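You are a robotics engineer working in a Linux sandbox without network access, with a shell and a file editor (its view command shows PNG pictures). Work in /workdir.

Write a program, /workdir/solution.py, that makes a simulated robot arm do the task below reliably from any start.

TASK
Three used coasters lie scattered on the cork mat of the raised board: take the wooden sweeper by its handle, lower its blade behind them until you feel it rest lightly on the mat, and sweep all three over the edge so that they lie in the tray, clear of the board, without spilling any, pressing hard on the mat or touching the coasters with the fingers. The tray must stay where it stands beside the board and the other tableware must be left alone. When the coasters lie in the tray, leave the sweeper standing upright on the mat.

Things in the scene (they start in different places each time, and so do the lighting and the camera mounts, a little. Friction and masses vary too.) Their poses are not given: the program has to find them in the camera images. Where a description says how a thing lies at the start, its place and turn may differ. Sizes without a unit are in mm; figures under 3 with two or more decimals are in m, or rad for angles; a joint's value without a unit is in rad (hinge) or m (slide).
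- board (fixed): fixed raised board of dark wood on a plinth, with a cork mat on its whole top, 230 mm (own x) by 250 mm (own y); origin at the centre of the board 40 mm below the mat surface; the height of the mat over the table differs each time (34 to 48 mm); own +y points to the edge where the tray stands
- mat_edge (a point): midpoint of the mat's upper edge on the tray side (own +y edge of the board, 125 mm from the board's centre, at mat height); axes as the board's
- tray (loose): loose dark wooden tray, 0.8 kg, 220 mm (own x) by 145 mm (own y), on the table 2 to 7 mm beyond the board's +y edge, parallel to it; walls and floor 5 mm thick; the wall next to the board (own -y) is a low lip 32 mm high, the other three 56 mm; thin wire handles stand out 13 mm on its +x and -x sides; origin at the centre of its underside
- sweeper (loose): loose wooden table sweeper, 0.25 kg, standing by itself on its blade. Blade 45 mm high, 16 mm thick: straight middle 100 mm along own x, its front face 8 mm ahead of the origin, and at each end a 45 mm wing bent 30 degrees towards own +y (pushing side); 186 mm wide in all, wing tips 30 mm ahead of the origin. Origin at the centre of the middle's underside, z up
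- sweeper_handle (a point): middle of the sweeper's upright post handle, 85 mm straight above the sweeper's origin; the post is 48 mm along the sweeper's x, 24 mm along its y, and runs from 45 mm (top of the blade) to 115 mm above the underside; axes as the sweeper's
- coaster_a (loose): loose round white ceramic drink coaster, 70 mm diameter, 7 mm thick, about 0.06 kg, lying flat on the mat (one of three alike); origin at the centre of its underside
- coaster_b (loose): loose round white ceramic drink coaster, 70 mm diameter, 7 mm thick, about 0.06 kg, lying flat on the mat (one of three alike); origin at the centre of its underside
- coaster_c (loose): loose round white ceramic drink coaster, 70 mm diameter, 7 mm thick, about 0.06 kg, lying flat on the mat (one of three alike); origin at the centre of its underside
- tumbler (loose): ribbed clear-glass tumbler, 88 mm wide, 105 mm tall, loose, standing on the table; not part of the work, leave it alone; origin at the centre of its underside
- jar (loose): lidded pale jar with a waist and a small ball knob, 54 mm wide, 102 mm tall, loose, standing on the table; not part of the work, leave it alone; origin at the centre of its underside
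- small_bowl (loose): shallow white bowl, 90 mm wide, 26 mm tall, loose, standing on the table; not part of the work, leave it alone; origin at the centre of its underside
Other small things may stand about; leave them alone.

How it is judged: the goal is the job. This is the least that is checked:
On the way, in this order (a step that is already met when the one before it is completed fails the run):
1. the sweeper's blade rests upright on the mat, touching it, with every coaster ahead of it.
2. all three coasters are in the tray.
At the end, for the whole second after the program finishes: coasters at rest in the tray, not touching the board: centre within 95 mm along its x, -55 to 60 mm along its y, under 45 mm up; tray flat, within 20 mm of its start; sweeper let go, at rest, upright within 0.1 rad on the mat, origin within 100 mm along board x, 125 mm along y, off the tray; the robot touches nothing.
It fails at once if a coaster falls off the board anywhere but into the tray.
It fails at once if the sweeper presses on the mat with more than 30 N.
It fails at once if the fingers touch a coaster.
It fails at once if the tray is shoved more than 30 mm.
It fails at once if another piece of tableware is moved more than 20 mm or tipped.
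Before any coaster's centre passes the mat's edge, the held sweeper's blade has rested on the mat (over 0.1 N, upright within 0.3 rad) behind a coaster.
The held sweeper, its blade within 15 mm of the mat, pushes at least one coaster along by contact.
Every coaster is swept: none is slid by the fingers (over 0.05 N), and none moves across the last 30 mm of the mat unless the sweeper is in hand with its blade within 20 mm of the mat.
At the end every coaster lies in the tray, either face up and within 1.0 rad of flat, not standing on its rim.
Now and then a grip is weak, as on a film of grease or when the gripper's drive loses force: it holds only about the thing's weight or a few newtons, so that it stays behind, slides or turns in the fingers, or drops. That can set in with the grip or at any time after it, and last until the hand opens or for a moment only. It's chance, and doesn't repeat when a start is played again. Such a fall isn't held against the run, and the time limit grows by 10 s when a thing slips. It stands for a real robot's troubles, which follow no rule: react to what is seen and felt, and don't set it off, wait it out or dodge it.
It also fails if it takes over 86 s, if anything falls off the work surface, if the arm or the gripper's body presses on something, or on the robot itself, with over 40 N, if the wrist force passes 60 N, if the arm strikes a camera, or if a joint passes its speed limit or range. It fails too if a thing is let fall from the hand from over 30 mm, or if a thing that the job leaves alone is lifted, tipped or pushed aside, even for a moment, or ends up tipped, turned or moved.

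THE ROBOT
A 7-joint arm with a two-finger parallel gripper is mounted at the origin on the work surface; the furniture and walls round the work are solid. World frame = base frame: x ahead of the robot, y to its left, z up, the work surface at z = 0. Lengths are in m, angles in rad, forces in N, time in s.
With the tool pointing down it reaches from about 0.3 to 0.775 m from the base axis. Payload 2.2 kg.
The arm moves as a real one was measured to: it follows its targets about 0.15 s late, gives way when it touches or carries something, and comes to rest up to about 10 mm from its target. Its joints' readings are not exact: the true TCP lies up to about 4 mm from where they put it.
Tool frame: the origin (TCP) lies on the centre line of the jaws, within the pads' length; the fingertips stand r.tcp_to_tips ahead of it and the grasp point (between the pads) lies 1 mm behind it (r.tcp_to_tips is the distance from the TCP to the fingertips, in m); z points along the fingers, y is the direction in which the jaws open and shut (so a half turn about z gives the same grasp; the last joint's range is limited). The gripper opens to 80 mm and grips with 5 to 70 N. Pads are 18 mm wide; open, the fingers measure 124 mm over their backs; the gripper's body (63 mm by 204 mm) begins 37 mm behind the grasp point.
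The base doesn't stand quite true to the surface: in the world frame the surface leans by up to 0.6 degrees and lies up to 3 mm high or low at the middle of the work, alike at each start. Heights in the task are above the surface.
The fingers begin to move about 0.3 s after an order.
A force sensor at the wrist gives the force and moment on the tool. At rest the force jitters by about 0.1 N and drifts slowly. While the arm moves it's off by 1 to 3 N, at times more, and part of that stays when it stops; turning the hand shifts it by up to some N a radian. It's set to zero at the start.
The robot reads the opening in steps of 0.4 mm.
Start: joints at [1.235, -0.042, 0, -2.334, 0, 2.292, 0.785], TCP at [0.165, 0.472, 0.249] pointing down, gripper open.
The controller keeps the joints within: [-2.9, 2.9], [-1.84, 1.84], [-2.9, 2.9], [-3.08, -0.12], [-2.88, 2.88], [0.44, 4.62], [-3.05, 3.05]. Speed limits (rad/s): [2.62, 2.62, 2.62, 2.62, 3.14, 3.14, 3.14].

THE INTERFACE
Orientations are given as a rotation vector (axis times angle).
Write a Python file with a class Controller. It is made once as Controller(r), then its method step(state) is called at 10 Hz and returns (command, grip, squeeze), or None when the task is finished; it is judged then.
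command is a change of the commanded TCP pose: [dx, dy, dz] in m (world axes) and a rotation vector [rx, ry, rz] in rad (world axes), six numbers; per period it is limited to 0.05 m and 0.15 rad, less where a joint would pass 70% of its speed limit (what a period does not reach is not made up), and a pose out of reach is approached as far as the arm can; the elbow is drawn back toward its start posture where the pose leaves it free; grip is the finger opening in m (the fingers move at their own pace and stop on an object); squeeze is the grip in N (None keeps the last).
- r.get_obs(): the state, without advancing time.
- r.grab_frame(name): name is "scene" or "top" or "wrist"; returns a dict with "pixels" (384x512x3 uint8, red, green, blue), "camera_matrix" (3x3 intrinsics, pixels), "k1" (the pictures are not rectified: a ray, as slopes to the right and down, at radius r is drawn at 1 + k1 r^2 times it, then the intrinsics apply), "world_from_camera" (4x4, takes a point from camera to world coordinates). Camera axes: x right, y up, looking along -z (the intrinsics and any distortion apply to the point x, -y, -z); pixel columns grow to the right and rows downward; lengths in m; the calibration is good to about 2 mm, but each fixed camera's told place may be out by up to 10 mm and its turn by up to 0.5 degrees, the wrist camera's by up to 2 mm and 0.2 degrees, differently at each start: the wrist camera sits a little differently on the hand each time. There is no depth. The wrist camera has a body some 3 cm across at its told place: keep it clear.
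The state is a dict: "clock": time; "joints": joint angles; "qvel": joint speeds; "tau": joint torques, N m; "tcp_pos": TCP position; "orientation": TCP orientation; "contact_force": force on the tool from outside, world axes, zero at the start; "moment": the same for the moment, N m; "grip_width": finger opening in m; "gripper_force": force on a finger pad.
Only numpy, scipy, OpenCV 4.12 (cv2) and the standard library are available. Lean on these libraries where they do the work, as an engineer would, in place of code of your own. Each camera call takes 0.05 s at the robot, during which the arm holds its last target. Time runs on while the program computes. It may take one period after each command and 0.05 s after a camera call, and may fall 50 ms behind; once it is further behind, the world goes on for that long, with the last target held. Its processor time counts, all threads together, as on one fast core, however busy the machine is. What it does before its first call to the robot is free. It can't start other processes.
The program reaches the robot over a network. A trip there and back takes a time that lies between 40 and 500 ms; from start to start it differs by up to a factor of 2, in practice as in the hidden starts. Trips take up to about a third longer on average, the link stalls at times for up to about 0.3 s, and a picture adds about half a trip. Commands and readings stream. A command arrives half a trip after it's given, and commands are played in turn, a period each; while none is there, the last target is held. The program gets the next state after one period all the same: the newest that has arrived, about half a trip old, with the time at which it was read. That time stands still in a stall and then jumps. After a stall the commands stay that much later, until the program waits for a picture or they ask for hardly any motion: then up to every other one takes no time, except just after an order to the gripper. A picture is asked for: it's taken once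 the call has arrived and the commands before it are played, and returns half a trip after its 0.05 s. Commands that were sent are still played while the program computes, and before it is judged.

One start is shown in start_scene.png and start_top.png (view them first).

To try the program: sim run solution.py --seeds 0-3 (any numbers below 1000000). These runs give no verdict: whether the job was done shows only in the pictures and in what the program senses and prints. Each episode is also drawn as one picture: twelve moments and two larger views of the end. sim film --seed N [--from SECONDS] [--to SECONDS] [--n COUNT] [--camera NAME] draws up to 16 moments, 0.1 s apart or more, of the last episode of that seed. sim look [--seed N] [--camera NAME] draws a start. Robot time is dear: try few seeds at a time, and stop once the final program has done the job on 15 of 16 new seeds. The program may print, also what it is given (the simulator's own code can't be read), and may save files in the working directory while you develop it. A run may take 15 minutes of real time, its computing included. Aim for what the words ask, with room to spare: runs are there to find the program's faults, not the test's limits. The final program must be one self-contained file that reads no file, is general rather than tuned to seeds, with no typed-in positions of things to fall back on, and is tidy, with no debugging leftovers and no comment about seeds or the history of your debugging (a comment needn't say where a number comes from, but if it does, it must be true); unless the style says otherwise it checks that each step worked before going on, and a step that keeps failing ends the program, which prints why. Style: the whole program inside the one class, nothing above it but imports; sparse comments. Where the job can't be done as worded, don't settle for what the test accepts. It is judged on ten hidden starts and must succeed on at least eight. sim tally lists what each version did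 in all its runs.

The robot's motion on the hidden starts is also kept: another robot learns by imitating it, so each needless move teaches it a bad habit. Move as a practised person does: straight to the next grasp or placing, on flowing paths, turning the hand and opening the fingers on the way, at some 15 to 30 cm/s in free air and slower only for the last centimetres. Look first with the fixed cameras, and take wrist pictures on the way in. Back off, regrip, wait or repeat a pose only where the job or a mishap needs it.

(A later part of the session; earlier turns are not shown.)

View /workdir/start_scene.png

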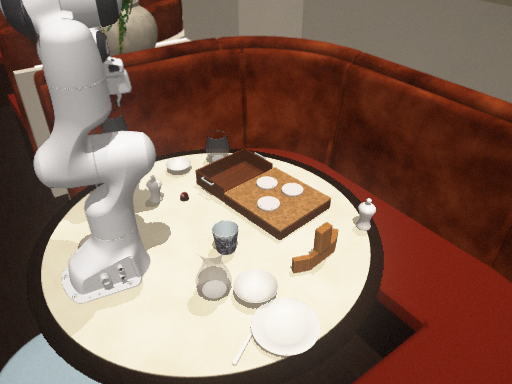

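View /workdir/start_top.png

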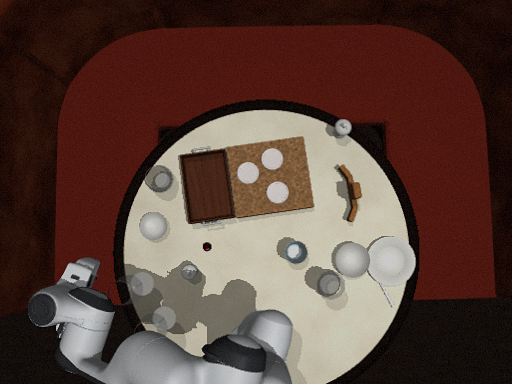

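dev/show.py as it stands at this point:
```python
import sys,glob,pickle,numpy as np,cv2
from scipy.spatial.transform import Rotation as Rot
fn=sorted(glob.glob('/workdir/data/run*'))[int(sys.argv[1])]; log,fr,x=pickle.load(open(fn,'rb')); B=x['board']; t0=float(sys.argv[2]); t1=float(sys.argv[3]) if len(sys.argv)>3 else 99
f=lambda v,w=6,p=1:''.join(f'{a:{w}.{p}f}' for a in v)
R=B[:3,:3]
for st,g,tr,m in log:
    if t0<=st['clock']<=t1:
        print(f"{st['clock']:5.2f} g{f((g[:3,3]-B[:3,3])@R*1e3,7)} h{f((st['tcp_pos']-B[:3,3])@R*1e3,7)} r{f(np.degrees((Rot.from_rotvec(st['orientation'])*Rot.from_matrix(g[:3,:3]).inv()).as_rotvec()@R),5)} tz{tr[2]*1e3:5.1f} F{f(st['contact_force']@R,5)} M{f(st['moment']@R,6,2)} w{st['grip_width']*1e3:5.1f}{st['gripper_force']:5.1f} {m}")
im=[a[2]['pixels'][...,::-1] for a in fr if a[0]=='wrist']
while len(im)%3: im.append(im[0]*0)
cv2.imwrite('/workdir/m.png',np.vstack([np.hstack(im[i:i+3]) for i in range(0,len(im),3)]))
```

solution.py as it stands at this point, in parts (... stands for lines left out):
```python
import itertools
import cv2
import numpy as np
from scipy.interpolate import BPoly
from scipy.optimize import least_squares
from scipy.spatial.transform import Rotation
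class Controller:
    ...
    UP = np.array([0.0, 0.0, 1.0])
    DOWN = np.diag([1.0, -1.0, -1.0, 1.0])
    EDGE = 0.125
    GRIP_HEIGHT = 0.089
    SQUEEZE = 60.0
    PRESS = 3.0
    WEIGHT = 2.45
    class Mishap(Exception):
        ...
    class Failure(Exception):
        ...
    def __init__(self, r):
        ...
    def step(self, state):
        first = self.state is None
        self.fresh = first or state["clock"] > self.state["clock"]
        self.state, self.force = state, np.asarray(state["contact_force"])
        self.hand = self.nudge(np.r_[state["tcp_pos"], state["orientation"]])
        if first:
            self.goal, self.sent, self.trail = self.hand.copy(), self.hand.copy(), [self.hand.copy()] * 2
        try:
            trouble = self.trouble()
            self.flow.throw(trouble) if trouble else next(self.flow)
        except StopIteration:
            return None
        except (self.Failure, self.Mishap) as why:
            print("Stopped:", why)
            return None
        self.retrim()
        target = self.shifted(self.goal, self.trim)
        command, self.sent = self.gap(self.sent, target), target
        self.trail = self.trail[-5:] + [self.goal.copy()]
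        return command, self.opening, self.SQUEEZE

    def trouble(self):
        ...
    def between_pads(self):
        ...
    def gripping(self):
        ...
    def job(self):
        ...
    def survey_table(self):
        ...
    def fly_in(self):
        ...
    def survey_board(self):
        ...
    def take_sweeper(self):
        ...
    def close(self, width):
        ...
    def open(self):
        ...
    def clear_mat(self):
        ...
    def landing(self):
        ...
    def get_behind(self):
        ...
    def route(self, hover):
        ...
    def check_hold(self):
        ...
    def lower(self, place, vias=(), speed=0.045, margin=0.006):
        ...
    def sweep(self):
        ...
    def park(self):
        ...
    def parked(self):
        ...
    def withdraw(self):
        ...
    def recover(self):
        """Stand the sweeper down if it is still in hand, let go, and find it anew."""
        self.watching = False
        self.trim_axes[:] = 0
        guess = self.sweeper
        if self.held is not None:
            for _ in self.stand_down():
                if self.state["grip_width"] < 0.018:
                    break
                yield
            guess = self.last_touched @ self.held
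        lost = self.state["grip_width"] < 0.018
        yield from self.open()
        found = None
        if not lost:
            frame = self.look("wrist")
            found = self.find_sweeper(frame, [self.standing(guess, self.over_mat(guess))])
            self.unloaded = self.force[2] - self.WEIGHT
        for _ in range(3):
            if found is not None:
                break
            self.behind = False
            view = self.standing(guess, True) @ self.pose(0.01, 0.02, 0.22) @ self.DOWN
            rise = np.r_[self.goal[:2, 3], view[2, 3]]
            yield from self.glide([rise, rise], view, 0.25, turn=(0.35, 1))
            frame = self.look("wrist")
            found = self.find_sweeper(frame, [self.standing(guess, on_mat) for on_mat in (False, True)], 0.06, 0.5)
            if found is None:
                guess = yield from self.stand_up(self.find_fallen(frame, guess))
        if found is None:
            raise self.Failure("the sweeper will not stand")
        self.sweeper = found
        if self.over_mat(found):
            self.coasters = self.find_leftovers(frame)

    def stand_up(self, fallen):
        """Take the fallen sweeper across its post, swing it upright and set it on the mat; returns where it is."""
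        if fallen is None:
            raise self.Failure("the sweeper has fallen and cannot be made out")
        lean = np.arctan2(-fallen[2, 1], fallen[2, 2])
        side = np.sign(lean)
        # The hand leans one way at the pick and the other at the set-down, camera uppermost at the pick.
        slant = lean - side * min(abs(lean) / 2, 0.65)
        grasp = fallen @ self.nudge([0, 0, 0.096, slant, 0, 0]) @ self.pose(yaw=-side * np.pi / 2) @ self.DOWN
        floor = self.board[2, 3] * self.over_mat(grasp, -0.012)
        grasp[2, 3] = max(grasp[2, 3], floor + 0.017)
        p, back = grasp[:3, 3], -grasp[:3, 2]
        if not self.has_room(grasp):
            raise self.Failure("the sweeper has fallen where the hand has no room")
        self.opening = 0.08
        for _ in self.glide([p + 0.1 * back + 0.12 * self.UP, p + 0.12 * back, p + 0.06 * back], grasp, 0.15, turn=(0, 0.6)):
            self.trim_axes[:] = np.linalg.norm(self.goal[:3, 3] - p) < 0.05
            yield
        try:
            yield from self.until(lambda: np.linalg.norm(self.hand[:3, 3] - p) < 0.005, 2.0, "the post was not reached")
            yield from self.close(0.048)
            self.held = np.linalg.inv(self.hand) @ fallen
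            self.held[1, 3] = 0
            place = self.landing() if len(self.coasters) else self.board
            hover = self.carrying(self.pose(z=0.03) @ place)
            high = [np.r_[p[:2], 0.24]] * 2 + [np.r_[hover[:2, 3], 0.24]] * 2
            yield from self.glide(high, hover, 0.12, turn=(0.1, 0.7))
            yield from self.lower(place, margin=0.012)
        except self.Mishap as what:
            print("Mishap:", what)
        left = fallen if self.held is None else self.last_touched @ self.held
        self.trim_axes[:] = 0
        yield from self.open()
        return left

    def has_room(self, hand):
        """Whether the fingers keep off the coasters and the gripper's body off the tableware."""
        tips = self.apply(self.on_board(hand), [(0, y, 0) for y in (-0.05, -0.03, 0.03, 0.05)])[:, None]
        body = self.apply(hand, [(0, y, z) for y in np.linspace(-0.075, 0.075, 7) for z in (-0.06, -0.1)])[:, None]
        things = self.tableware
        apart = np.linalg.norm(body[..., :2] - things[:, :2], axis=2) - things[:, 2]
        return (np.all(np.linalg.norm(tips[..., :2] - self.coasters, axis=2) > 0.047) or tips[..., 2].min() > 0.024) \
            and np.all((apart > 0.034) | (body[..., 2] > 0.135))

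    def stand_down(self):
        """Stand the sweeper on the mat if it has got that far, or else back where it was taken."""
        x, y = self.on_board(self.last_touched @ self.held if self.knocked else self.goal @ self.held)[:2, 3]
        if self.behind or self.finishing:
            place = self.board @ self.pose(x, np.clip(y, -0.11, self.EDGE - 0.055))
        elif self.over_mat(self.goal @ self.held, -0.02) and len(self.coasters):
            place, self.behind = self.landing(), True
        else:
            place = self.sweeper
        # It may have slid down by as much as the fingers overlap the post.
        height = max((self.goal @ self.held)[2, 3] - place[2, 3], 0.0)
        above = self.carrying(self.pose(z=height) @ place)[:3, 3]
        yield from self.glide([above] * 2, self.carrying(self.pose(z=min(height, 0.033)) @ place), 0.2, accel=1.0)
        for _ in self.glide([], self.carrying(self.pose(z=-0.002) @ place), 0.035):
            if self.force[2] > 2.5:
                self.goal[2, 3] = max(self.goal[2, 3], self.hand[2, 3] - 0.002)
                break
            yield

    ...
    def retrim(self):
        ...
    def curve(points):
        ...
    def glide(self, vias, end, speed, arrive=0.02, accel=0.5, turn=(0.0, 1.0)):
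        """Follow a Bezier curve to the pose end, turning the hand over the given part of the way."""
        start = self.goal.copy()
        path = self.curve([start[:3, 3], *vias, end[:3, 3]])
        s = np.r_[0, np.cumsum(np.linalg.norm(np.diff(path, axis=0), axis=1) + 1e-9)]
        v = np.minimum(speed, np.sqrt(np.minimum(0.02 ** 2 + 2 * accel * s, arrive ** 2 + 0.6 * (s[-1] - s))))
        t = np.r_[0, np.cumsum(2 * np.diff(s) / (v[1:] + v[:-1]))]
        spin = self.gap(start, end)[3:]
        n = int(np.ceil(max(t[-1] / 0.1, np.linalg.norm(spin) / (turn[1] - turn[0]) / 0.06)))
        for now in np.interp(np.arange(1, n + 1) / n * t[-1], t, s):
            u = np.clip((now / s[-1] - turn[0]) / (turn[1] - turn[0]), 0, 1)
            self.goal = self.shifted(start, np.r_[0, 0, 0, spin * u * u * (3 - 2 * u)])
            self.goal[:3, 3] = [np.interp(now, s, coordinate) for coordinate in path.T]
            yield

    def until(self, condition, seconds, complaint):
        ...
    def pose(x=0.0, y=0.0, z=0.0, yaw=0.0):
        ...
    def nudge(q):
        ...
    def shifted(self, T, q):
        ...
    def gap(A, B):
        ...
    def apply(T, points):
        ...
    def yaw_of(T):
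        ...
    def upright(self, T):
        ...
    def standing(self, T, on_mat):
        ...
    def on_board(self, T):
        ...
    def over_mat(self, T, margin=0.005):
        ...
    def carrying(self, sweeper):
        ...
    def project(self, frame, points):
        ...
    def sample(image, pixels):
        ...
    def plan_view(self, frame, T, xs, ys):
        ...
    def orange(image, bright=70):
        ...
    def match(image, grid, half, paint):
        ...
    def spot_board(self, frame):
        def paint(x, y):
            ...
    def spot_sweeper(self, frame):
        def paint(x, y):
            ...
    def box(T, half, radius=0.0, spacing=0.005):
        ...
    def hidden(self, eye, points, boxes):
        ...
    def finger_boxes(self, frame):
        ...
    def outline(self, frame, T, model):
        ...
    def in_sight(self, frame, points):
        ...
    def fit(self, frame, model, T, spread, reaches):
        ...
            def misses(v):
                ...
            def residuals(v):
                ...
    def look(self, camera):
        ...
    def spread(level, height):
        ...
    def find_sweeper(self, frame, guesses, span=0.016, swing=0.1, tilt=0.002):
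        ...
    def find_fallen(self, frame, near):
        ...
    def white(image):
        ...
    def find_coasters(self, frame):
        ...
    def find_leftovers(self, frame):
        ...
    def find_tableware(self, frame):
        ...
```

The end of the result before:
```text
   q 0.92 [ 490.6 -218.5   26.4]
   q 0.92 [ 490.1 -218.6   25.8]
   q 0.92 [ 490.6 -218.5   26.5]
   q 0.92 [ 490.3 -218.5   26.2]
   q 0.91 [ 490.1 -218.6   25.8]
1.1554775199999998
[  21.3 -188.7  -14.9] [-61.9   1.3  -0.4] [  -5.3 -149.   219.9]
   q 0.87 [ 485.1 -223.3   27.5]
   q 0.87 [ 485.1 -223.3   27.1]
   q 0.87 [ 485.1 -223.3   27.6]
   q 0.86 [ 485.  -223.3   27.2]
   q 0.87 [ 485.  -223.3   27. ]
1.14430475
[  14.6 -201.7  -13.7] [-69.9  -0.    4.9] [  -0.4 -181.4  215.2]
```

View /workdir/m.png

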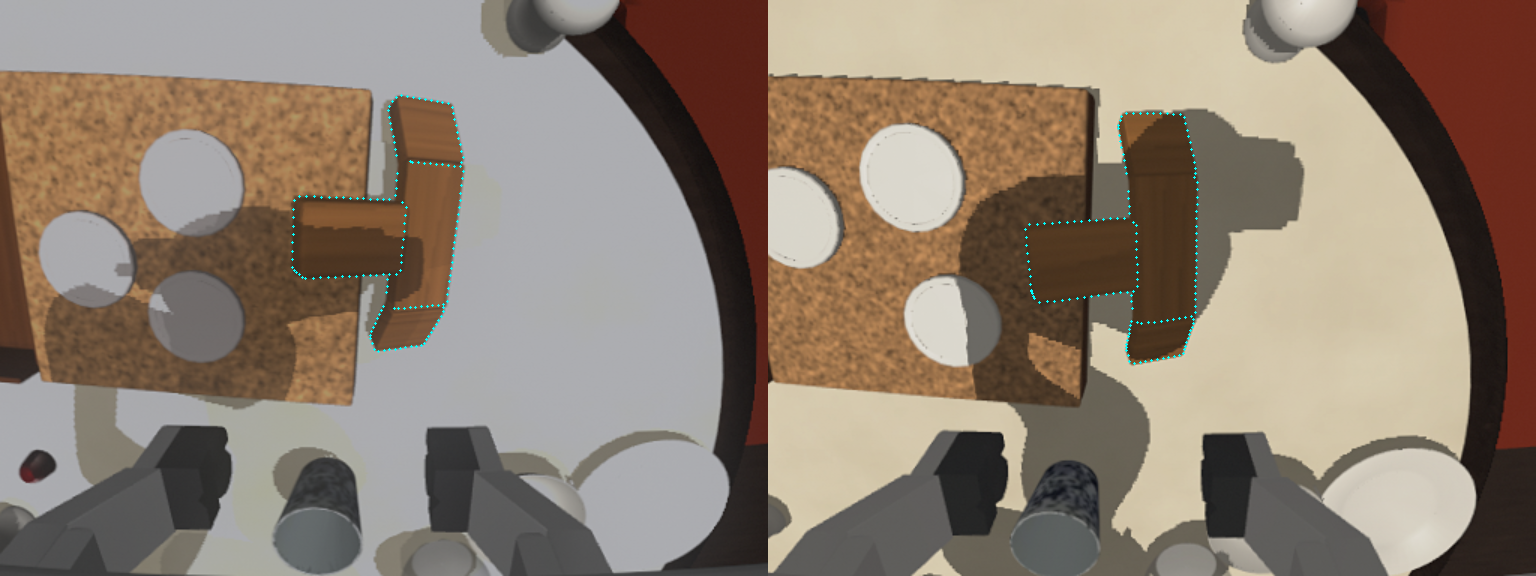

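```bash
cd /workdir; python3 - <<'E'
s=open('solution.py').read()
def rep(a,b):
    global s
    assert s.count(a)==1,a
    s=s.replace(a,b)
def block(a,b,new):
    global s
    i=s.index(a); j=s.index(b,i); s=s[:i]+new+s[j:]
block('        target = self.shifted(self.goal, self.trim)','        self.trail = self.trail[-5:]','''        command = self.gap(self.sent, self.shifted(self.goal, self.trim))
        command /= max(1, np.linalg.norm(command[:3]) / 0.045, np.linalg.norm(command[3:]) / 0.12)
        self.sent = self.shifted(self.sent, command)
''')
rep("(turn[1] - turn[0]) / 0.06","(turn[1] - turn[0]) / 0.055")
block('        lean = np.arctan2(-fallen','        self.opening = 0.08\n        for _','''        grasp = self.fallen_grasp(fallen)
        p, back = grasp[:3, 3], -grasp[:3, 2]
''')
block('        self.opening = 0.08\n        for _','            self.held = np.linalg.inv(self.hand) @ fallen','''        vias = [p + 0.1 * back + 0.12 * self.UP, p + 0.12 * back, p + 0.06 * back]
        self.opening, self.watching = 0.08, True
        try:
            for _ in self.glide(vias, grasp, 0.15, turn=(0, 0.6)):
                self.trim_axes[:] = np.linalg.norm(self.goal[:3, 3] - p) < 0.05
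                yield
            yield from self.until(lambda: np.linalg.norm(self.hand[:3, 3] - p) < 0.005, 2.0, "the post was not reached")
            yield from self.close(0.048)
            self.watching = False
''')
rep('''        left = fallen if self.held''','''        self.watching = False
        left = fallen if self.held''')
block('    def has_room','    def stand_down','''    def fallen_grasp(self, fallen):
        """A grasp that leans one way now and the other way at the set-down, clear of everything around."""
        lean = np.arctan2(-fallen[2, 1], fallen[2, 2])
        side = np.sign(lean)
        for tilt in np.minimum(abs(lean) / 2, (0.65, 0.45, 0.25)):
            grasp = fallen @ self.nudge([0, 0, 0.096, lean - side * tilt, 0, 0]) @ self.pose(yaw=-side * np.pi / 2)
            grasp = grasp @ self.DOWN
            grasp[2, 3] = max(grasp[2, 3], self.board[2, 3] * self.over_mat(grasp, -0.012) + 0.017)
            tips = self.apply(self.on_board(grasp), [(0, y, 0) for y in (-0.05, -0.03, 0.03, 0.05)])[:, None]
            body = self.apply(grasp, list(itertools.product((-0.032, 0.032), np.linspace(-0.1, 0.1, 9), (-0.038, -0.1))))
            x, y, z = self.apply(np.linalg.inv(self.board), body).T
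            apart = np.linalg.norm(body[:, None, :2] - self.tableware[:, :2], axis=2) - self.tableware[:, 2]
            if (np.all((np.linalg.norm(tips[..., :2] - self.coasters, axis=2) > 0.047) | (tips[..., 2] > 0.024))
                    and np.all((apart > 0.01) | (body[:, 2:] > 0.115))
                    and np.all((abs(x) > 0.12) | (abs(y) > 0.13) | (z > 0.005))):
                return grasp
        raise self.Failure("the sweeper has fallen where the hand has no room")

''')
open('solution.py','w').write(s)
E
. dev/inj.sh; inj 19-21 "[('get_behind.glide',5,'drop'),('get_behind.glide',7,'drop'),('get_behind.glide',10,'drop')]"; python3 dev/sum.py 3
```

```text
seed 19: ran (49.71 s, 2.04 s of it while the program computed)
  peaks (forces smoothed over 0.04 s; joint_speed as a share of its limit): {'wrist_N': 4.31, 'joint_speed': 0.46}
  printed:
    CASE ('get_behind.glide', 5, 'drop')
    inject at 7.8833
    Mishap: the grip gave way
    left [[-54.0, -10.0], [-51.0, -10.0], [-9.0, 74.0], [-6.0, 74.0], [44.0, -18.0], [46.0, -18.0]]
    left [[-17.0, 161.0], [-17.0, 161.0], [6.0, 160.0], [6.0, 160.0]]
    left [[-18.0, 161.0], [-18.0, 161.0], [5.0, 160.0], [5.0, 160.0]]
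    left [[-18.0, 161.0], [-18.0, 161.0], [4.0, 160.0], [4.0, 160.0]]
    Stopped: a coaster will not go into the tray
    /workdir/data/run17992183729_2621.pkl
seed 20: ran (44.4 s, 2.18 s of it while the program computed)
  peaks (forces smoothed over 0.04 s; joint_speed as a share of its limit): {'wrist_N': 6.72, 'joint_speed': 0.56}
  printed:
    CASE ('get_behind.glide', 10, 'drop')
    Mishap: the grip gave way
    inject at 10.9583
    Mishap: the grip gave way
    left [[-49.0, -23.0], [-45.0, -23.0], [26.0, 66.0], [28.0, 66.0], [42.0, -33.0], [44.0, -33.0]]
    left []
    left []
    Done: the coasters lie in the tray and the sweeper stands on the mat.
    /workdir/data/run17992183730_2622.pkl
seed 21: ran (41.87 s, 1.97 s of it while the program computed)
  peaks (forces smoothed over 0.04 s; joint_speed as a share of its limit): {'wrist_N': 4.01, 'joint_speed': 0.4}
  printed:
    CASE ('get_behind.glide', 7, 'drop')
    inject at 7.725
    Mishap: the grip gave way
    left [[-44.0, -16.0], [-41.0, -16.0], [-29.0, 70.0], [-26.0, 70.0], [52.0, -29.0], [54.0, -29.0]]
    left []
    left []
    Done: the coasters lie in the tray and the sweeper stands on the mat.
    /workdir/data/run17992183729_2623.pkl
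3 run
_2621.pkl mat 42 T 48.3 F 0.2 2.9 5.8 dz -0.1 2.1 land [-6.6 -1.2] xerr [-5. -2. -1. -4.  3.  3.] yaw -6 ymax 124 tray [  4. 200.]
      minfit 0.92 ['0.92', '0.91', '0.20', '0.22', '0.22', '1.00', '1.00', '1.00', '1.00', '1.00', '0.83', '0.83', '0.56', '0.95', '0.92', '0.89'] ['route [[405.0, -333.0, 169.0], [453.0, -235.0, 169.0], [501.0, -137.0, 154.0]]', 'route [[496.0, -134.0, 166.0], [495.0, -138.0, 166.0], [495.0, -138.0, 151.0]]', 'route [[514.0, 17.0, 166.0], [513.0, 16.0, 166.0], [513.0, 16.0, 151.0]]', 'route [[512.0, 17.0, 166.0], [514.0, 16.0, 166.0], [514.0, 16.0, 151.0]]']
_2623.pkl mat 36 T 40.2 F -1.4 3.1 6.7 dz -0.1 0.9 land [-5.1 -2.4] xerr [ 1.  2.  1. -3. -1.  1.] yaw -5 ymax 126 tray [  1. 202.]
      minfit 0.92 ['0.92', '0.92', '0.36', '0.35', '0.38', '0.93', '0.93', '0.93', '0.93', '0.59', '0.95', '0.55', '0.95', '0.95', '0.97', '0.98'] ['route [[489.0, -362.0, 164.0], [450.0, -114.0, 164.0], [519.0, -120.0, 149.0]]', 'route [[523.0, -124.0, 163.0], [518.0, -120.0, 163.0], [518.0, -120.0, 148.0]]']
_2622.pkl mat 32 T 42.8 F 1.8 6.0 9.6 dz -0.2 0.0 land [-4.8 -0.3] xerr [3. 2. 2. 1. 2. 2.] yaw 4 ymax 125 tray [  4. 200.]
      minfit 0.92 ['0.91', '0.91', '0.91', '0.90', '0.25', '0.26', '0.27', '0.85', '0.84', '0.84', '0.83', '0.85', '0.77', '0.76', '0.51', '0.91', '0.95', '0.93'] ['route [[463.0, -328.0, 160.0], [494.0, -249.0, 160.0], [526.0, -170.0, 145.0]]', 'route [[459.0, -324.0, 156.0], [492.0, -247.0, 156.0], [524.0, -170.0, 141.0]]', 'route [[527.0, -167.0, 161.0], [525.0, -170.0, 161.0], [525.0, -170.0, 146.0]]']
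```

View /workdir/m.png

```bash
cd /workdir; sim film --seed 19 --from 11 --to 33 --n 16 --camera scene; sim film --seed 19 --from 34 --to 37.5 --n 12 --camera wrist; python3 dev/show.py -3 33 41 | cut -c1-170 | awk 'NR%2==0'
```

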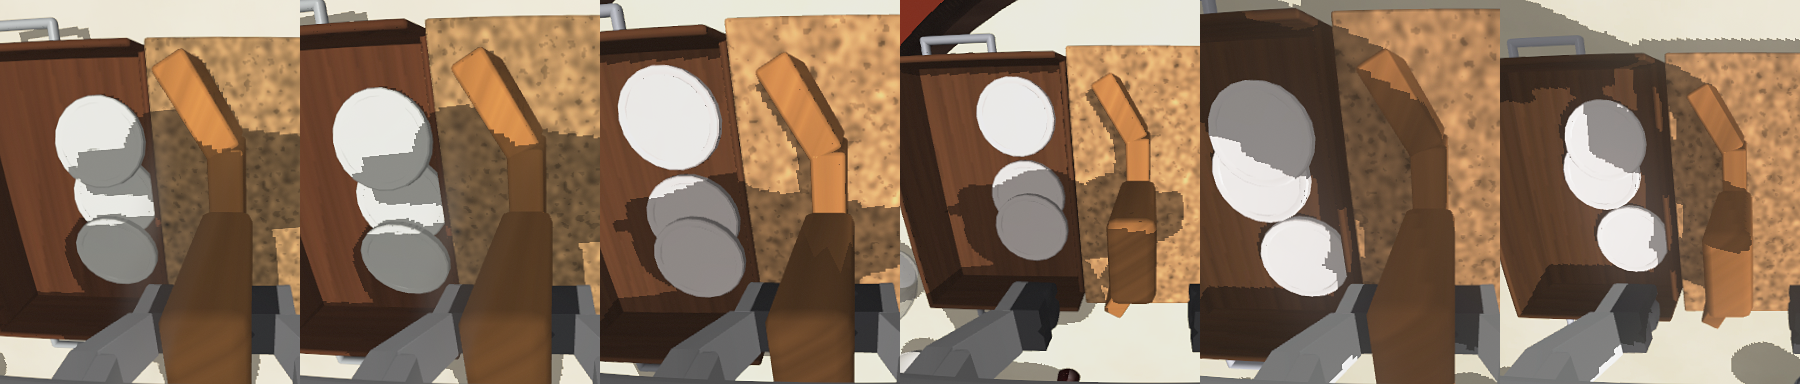

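```text
picture: /workdir/pics/part_6_19.png
picture: /workdir/pics/part_7_19.png
33.15 g    1.9  -82.0  118.8 h    1.2  -81.3   88.9 r -0.2 -0.1  1.3 tz  0.0 F -0.7 -0.6 -0.9 M  0.02  0.17  0.05 w 23.8 60.0 clear_mat.get_behind.glide
33.35 g    1.2  -84.8  111.9 h    4.0  -81.3   93.0 r -0.2 -0.5  1.7 tz  0.0 F  0.2 -0.1 -4.9 M  0.04  0.04  0.01 w 23.8 60.0 clear_mat.get_behind.glide
33.54 g    1.1  -84.9  105.2 h    7.3  -83.2  109.9 r -0.3 -1.8  1.5 tz  0.0 F  1.7  0.2 -1.8 M  0.06 -0.03  0.01 w 23.8 60.0 clear_mat.get_behind.lower
33.98 g    0.9  -84.9   96.4 h   -1.7  -84.0  106.5 r -0.1 -1.0  1.2 tz  0.0 F  0.2 -0.3 -2.8 M  0.03  0.03  0.00 w 23.8 60.0 clear_mat.get_behind.lower
34.17 g    0.9  -84.9   91.4 h   -2.8  -84.0  103.7 r -0.0 -0.7  1.2 tz  0.0 F -0.4  0.1 -2.5 M  0.02  0.01  0.00 w 23.8 60.0 clear_mat.get_behind.lower
34.38 g    0.9  -84.9   88.2 h   -6.1  -83.7   94.5 r  0.1  0.3  1.1 tz  0.0 F  0.1 -0.9 -3.4 M  0.02  0.01  0.00 w 23.8 60.0 clear_mat.get_behind.lower
34.58 g    0.8  -84.9   85.0 h   -6.7  -83.5   89.4 r  0.1  0.5  0.8 tz  0.0 F -0.2  0.0 -1.7 M  0.06  0.04  0.01 w 23.8 60.0 clear_mat.get_behind.lower
34.77 g    0.8  -84.9   83.0 h   -6.1  -83.4   89.0 r  0.1  0.3  0.5 tz  0.0 F -0.8 -0.6  0.3 M  0.11  0.11  0.04 w 23.8 60.0 clear_mat.get_behind.lower
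34.98 g    1.1  -78.2   86.6 h   -5.4  -83.4   88.8 r  0.1  0.2  0.3 tz  0.0 F -1.6  0.0  3.0 M  0.12  0.33  0.03 w 23.8 60.0 clear_mat.sweep
35.17 g    1.5  -65.9   86.9 h   -4.9  -82.9   88.9 r  0.1  0.1  0.0 tz  0.0 F -0.2 -1.1  0.1 M -0.26  0.07  0.00 w 23.8 60.0 clear_mat.sweep
35.37 g    2.2  -47.9   86.6 h   -3.7  -77.2   88.8 r  0.2 -0.0 -0.2 tz  0.0 F  0.5 -2.2 -0.5 M -0.33  0.07  0.00 w 23.8 60.0 clear_mat.sweep
35.57 g    3.1  -24.3   86.6 h   -1.8  -64.8   88.8 r  0.5 -0.1 -0.3 tz  0.0 F  0.5 -2.2  0.8 M -0.48  0.09  0.01 w 23.8 60.0 clear_mat.sweep
35.76 g    4.2    5.0   86.8 h    0.3  -47.1   88.8 r  0.7 -0.1 -0.4 tz  0.0 F  0.3 -2.7  1.6 M -0.68  0.12  0.02 w 23.8 60.0 clear_mat.sweep
35.98 g    5.4   37.9   87.3 h    2.3  -20.3   88.8 r  0.7 -0.1 -0.3 tz  0.0 F -0.2 -2.7  1.7 M -0.83  0.13  0.04 w 23.8 60.0 clear_mat.sweep
36.17 g    6.8   70.8   87.5 h    2.9   10.5   88.8 r  0.4 -0.0 -0.2 tz  0.0 F  0.8 -3.4  0.6 M -0.72  0.02  0.02 w 23.8 60.0 clear_mat.sweep
36.38 g    8.1  102.1   87.5 h    1.3   44.7   88.8 r  0.2 -0.0 -0.0 tz  0.0 F  0.8 -2.1 -0.7 M -0.40 -0.04  0.02 w 23.8 60.0 clear_mat.sweep
36.57 g    9.0  123.2   86.8 h   -0.9   77.1   88.9 r  0.1 -0.1  0.0 tz  0.0 F -0.7 -0.7 -2.2 M -0.14  0.08  0.01 w 23.8 60.0 clear_mat.sweep
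36.77 g    9.0  123.2   86.8 h    0.5  108.1   88.9 r  0.1 -0.5 -0.0 tz  0.0 F -0.8 -0.9 -0.4 M -0.14  0.09  0.02 w 23.8 60.0 clear_mat.sweep.until
36.98 g    8.3  116.1   97.2 h    2.8  124.0   88.9 r  0.0 -0.8 -0.1 tz  0.0 F -0.5 -0.3  0.8 M -0.17  0.12  0.00 w 23.8 60.0 clear_mat.park.lower
37.17 g    6.1   94.3  103.5 h    3.3  124.3   89.0 r  0.0 -0.8 -0.2 tz  0.0 F  0.0 -0.1 -2.7 M  0.07  0.09  0.01 w 23.8 60.0 clear_mat.park.lower
37.38 g    4.2   74.8  100.3 h    7.3  115.9   90.9 r -0.1 -1.1 -1.0 tz  0.0 F  0.5  1.2 -3.3 M  0.15  0.00  0.00 w 23.8 60.0 clear_mat.park.lower
37.58 g    3.7   70.0   92.7 h   10.5   92.2   95.0 r -0.6 -0.9 -1.5 tz  0.0 F  1.2  0.2 -3.7 M  0.02 -0.02  0.01 w 23.8 60.0 clear_mat.park.lower
37.77 g    3.7   70.0   89.5 h    7.2   73.4   92.3 r -0.9 -0.4 -1.3 tz  0.0 F -0.1 -1.6 -3.0 M -0.05 -0.00  0.00 w 23.8 60.0 clear_mat.park.lower
37.98 g    3.7   70.0   87.5 h    4.1   70.4   89.7 r -0.9  0.1 -0.8 tz  0.0 F  0.5 -1.1 -0.1 M -0.16 -0.34 -0.09 w 23.8 60.0 clear_mat.park.lower
38.39 g    3.9   70.2  103.7 h    4.0   70.1   89.6 r -0.8  0.1 -0.2 tz  0.0 F  1.2 -1.5 -0.2 M -0.18 -0.50 -0.09 w 23.8 60.0 clear_mat.get_behind.glide
38.59 g    3.8   70.1  118.5 h    4.1   70.2   89.8 r -0.7  0.1 -0.1 tz  0.0 F  0.7 -1.2 -1.0 M -0.12 -0.28 -0.06 w 23.8 60.0 clear_mat.get_behind.glide
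38.79 g    3.7   70.0  109.0 h    6.5   70.7   97.6 r -0.4 -0.4  0.1 tz  0.0 F  0.5 -0.7 -3.2 M  0.04 -0.00  0.00 w 23.8 60.0 clear_mat.get_behind.glide
39.21 g    4.4   70.0  100.8 h    1.9   70.4  107.1 r -0.1  0.0  0.2 tz  0.0 F  0.1 -0.5 -3.5 M  0.02  0.05  0.01 w 23.8 60.0 clear_mat.get_behind.lower
39.42 g    4.9   70.0   93.0 h    1.3   70.4  106.1 r -0.1  0.2  0.2 tz  0.0 F  0.5 -0.2 -2.2 M  0.03 -0.03  0.01 w 23.8 60.0 clear_mat.get_behind.lower
39.62 g    4.9   70.0   89.8 h   -1.4   70.2   98.8 r -0.2  1.0  0.2 tz  0.0 F -0.5 -0.6 -3.2 M  0.02 -0.05  0.00 w 23.8 60.0 clear_mat.get_behind.lower
39.82 g    4.9   70.0   87.8 h   -2.5   70.2   91.4 r -0.1  1.3  0.1 tz  0.0 F -1.6 -1.0  1.1 M  0.04  0.07  0.02 w 23.8 60.0 clear_mat.get_behind.lower
40.02 g    4.9   70.0   85.8 h   -1.2   70.4   91.1 r -0.1  1.0  0.1 tz  0.0 F -1.2 -0.2 -0.3 M  0.03  0.02  0.01 w 23.8 60.0 clear_mat.get_behind.lower
40.22 g    6.6   76.1   88.8 h   -0.0   70.6   90.4 r  0.0  0.7  0.1 tz  0.0 F -1.6 -0.4  1.2 M  0.03  0.06  0.01 w 23.8 60.0 clear_mat.sweep
40.42 g    8.4   87.5   88.8 h    0.8   70.7   90.2 r  0.1  0.4  0.1 tz  0.0 F -0.8 -0.2 -0.3 M  0.02  0.03  0.01 w 23.8 60.0 clear_mat.sweep
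40.61 g    9.4  104.2   88.1 h    1.2   72.7   90.1 r  0.1  0.2  0.3 tz  0.0 F -0.2 -1.0 -2.1 M -0.13 -0.11 -0.04 w 23.8 60.0 clear_mat.sweep
40.82 g   10.2  123.2   87.3 h    1.3   83.9   89.8 r  0.2 -0.0  1.1 tz  0.0 F  0.2 -0.2 -2.6 M -0.09 -0.07 -0.01 w 23.8 60.0 clear_mat.sweep
```

View /workdir/pics/part_6_19.png

```bash
cd /workdir; sim film --seed 19 --from 36.3 --to 37.4 --n 6 --camera wrist; cat > dev/t9.py <<'E'
import sys,glob,pickle; sys.path.insert(0,'.')
from solution import *
class R:
    def grab_frame(s,n): return s.f
r=R(); c=Controller(r); out=[]
for fn in sorted(glob.glob('data/run*'))[-int(sys.argv[1]):]:
    log,fr,x=pickle.load(open(fn,'rb')); 
    if 'mount' not in x: continue
    c.board=x['board']; c.tray=x['tray']; c.mount=x['mount']; c.state=log[0][0]; o=[]
    if not any('park' in l[3] for l in log): continue
    for n,k,f0 in fr[-2:]:
        r.f=f0; f=c.look('wrist'); f.update(f0)
        B,q=c.fit(f,c.mat_model,c.board,(0.004, 0.004, 0.002, 0.002, 0.002, 0.01), (10, 5, 3))
        v,g=c.plan_view(f,B,np.arange(-.11,.11,.001),np.arange(.1,.22,.001))
        w=cv2.morphologyEx(((c.white(v)>.5)&(abs(g[...,0]-c.tray[0])<.09)).astype(np.uint8),cv2.MORPH_OPEN,cv2.getStructuringElement(cv2.MORPH_ELLIPSE,(17,17)),borderValue=0)
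        o.append('%.0f'%(g[w>0][:,1].min()*1e3-125))
    print(fn[-8:],'mat %.0f gap %.0f'%(c.board[2,3]*1e3,c.tray[1]*1e3-197.5),o)
E
python3 dev/t9.py 40; python3 -c "
import pickle,cv2,numpy as np
log,fr,x=pickle.load(open('data/run17992183729_2621.pkl','rb'))
cv2.imwrite('m.png',cv2.resize(fr[-1][2]['pixels'][60:320,0:220,::-1],None,fx=4,fy=4,interpolation=cv2.INTER_CUBIC))"
```

View /workdir/m.png

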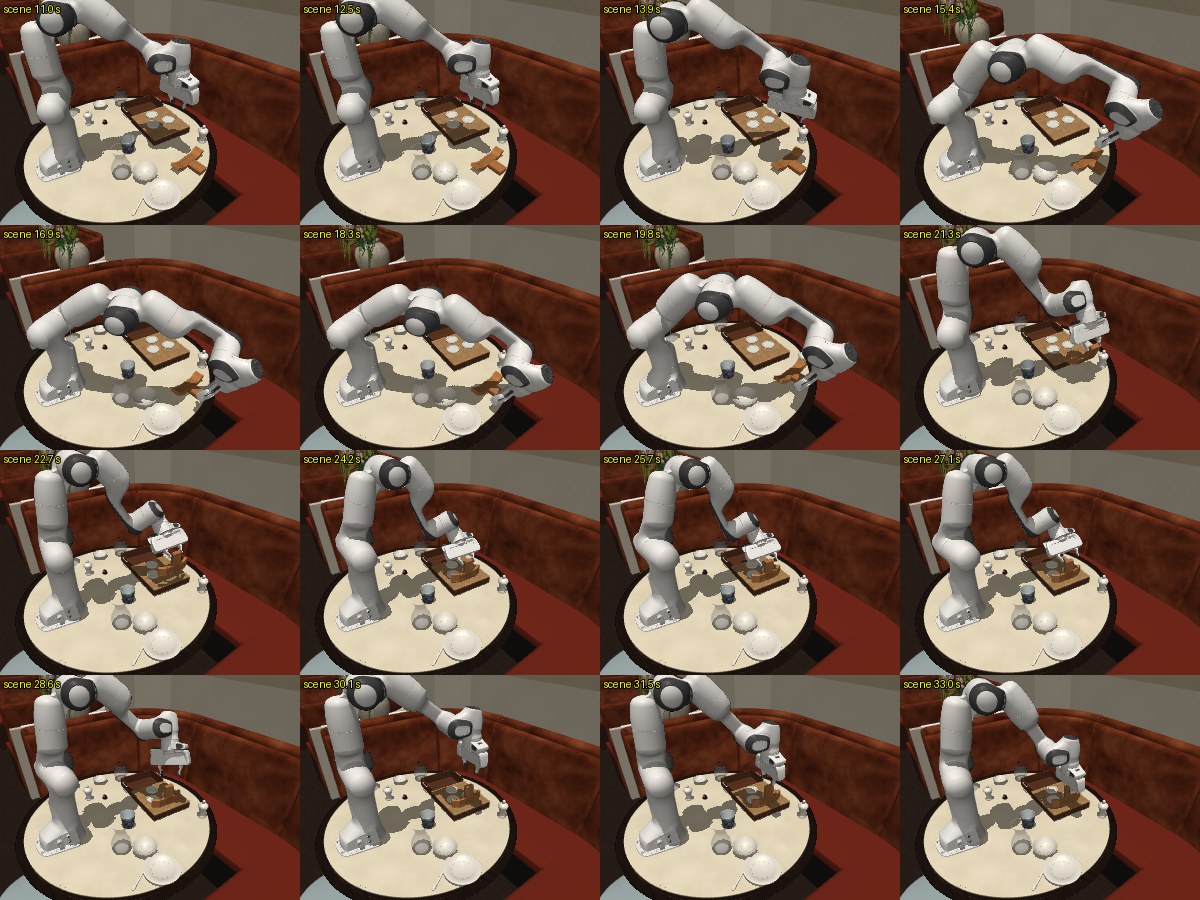

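```text
picture: /workdir/pics/part_8_19.png
9118.pkl mat 33 gap 1 ['7', '7']
9119.pkl mat 40 gap 2 ['-8', '10']
2089.pkl mat 35 gap 1 ['-10', '6']
2090.pkl mat 41 gap 4 ['13', '14']
2091.pkl mat 37 gap 1 ['14', '15']
2092.pkl mat 31 gap 2 ['7', '7']
2136.pkl mat 43 gap 0 ['-13', '11']
2145.pkl mat 39 gap 4 ['-15', '8']
2326.pkl mat 42 gap 2 ['-7', '9']
2322.pkl mat 40 gap 3 ['-12', '7']
2323.pkl mat 31 gap 2 ['2', '8']
2324.pkl mat 41 gap 3 ['7', '9']
2498.pkl mat 44 gap 8 ['-4', '8']
2499.pkl mat 37 gap 4 ['7', '8']
2621.pkl mat 42 gap 2 ['0', '-5']
2623.pkl mat 36 gap 5 ['7', '11']
2622.pkl mat 32 gap 3 ['-6', '10']
```

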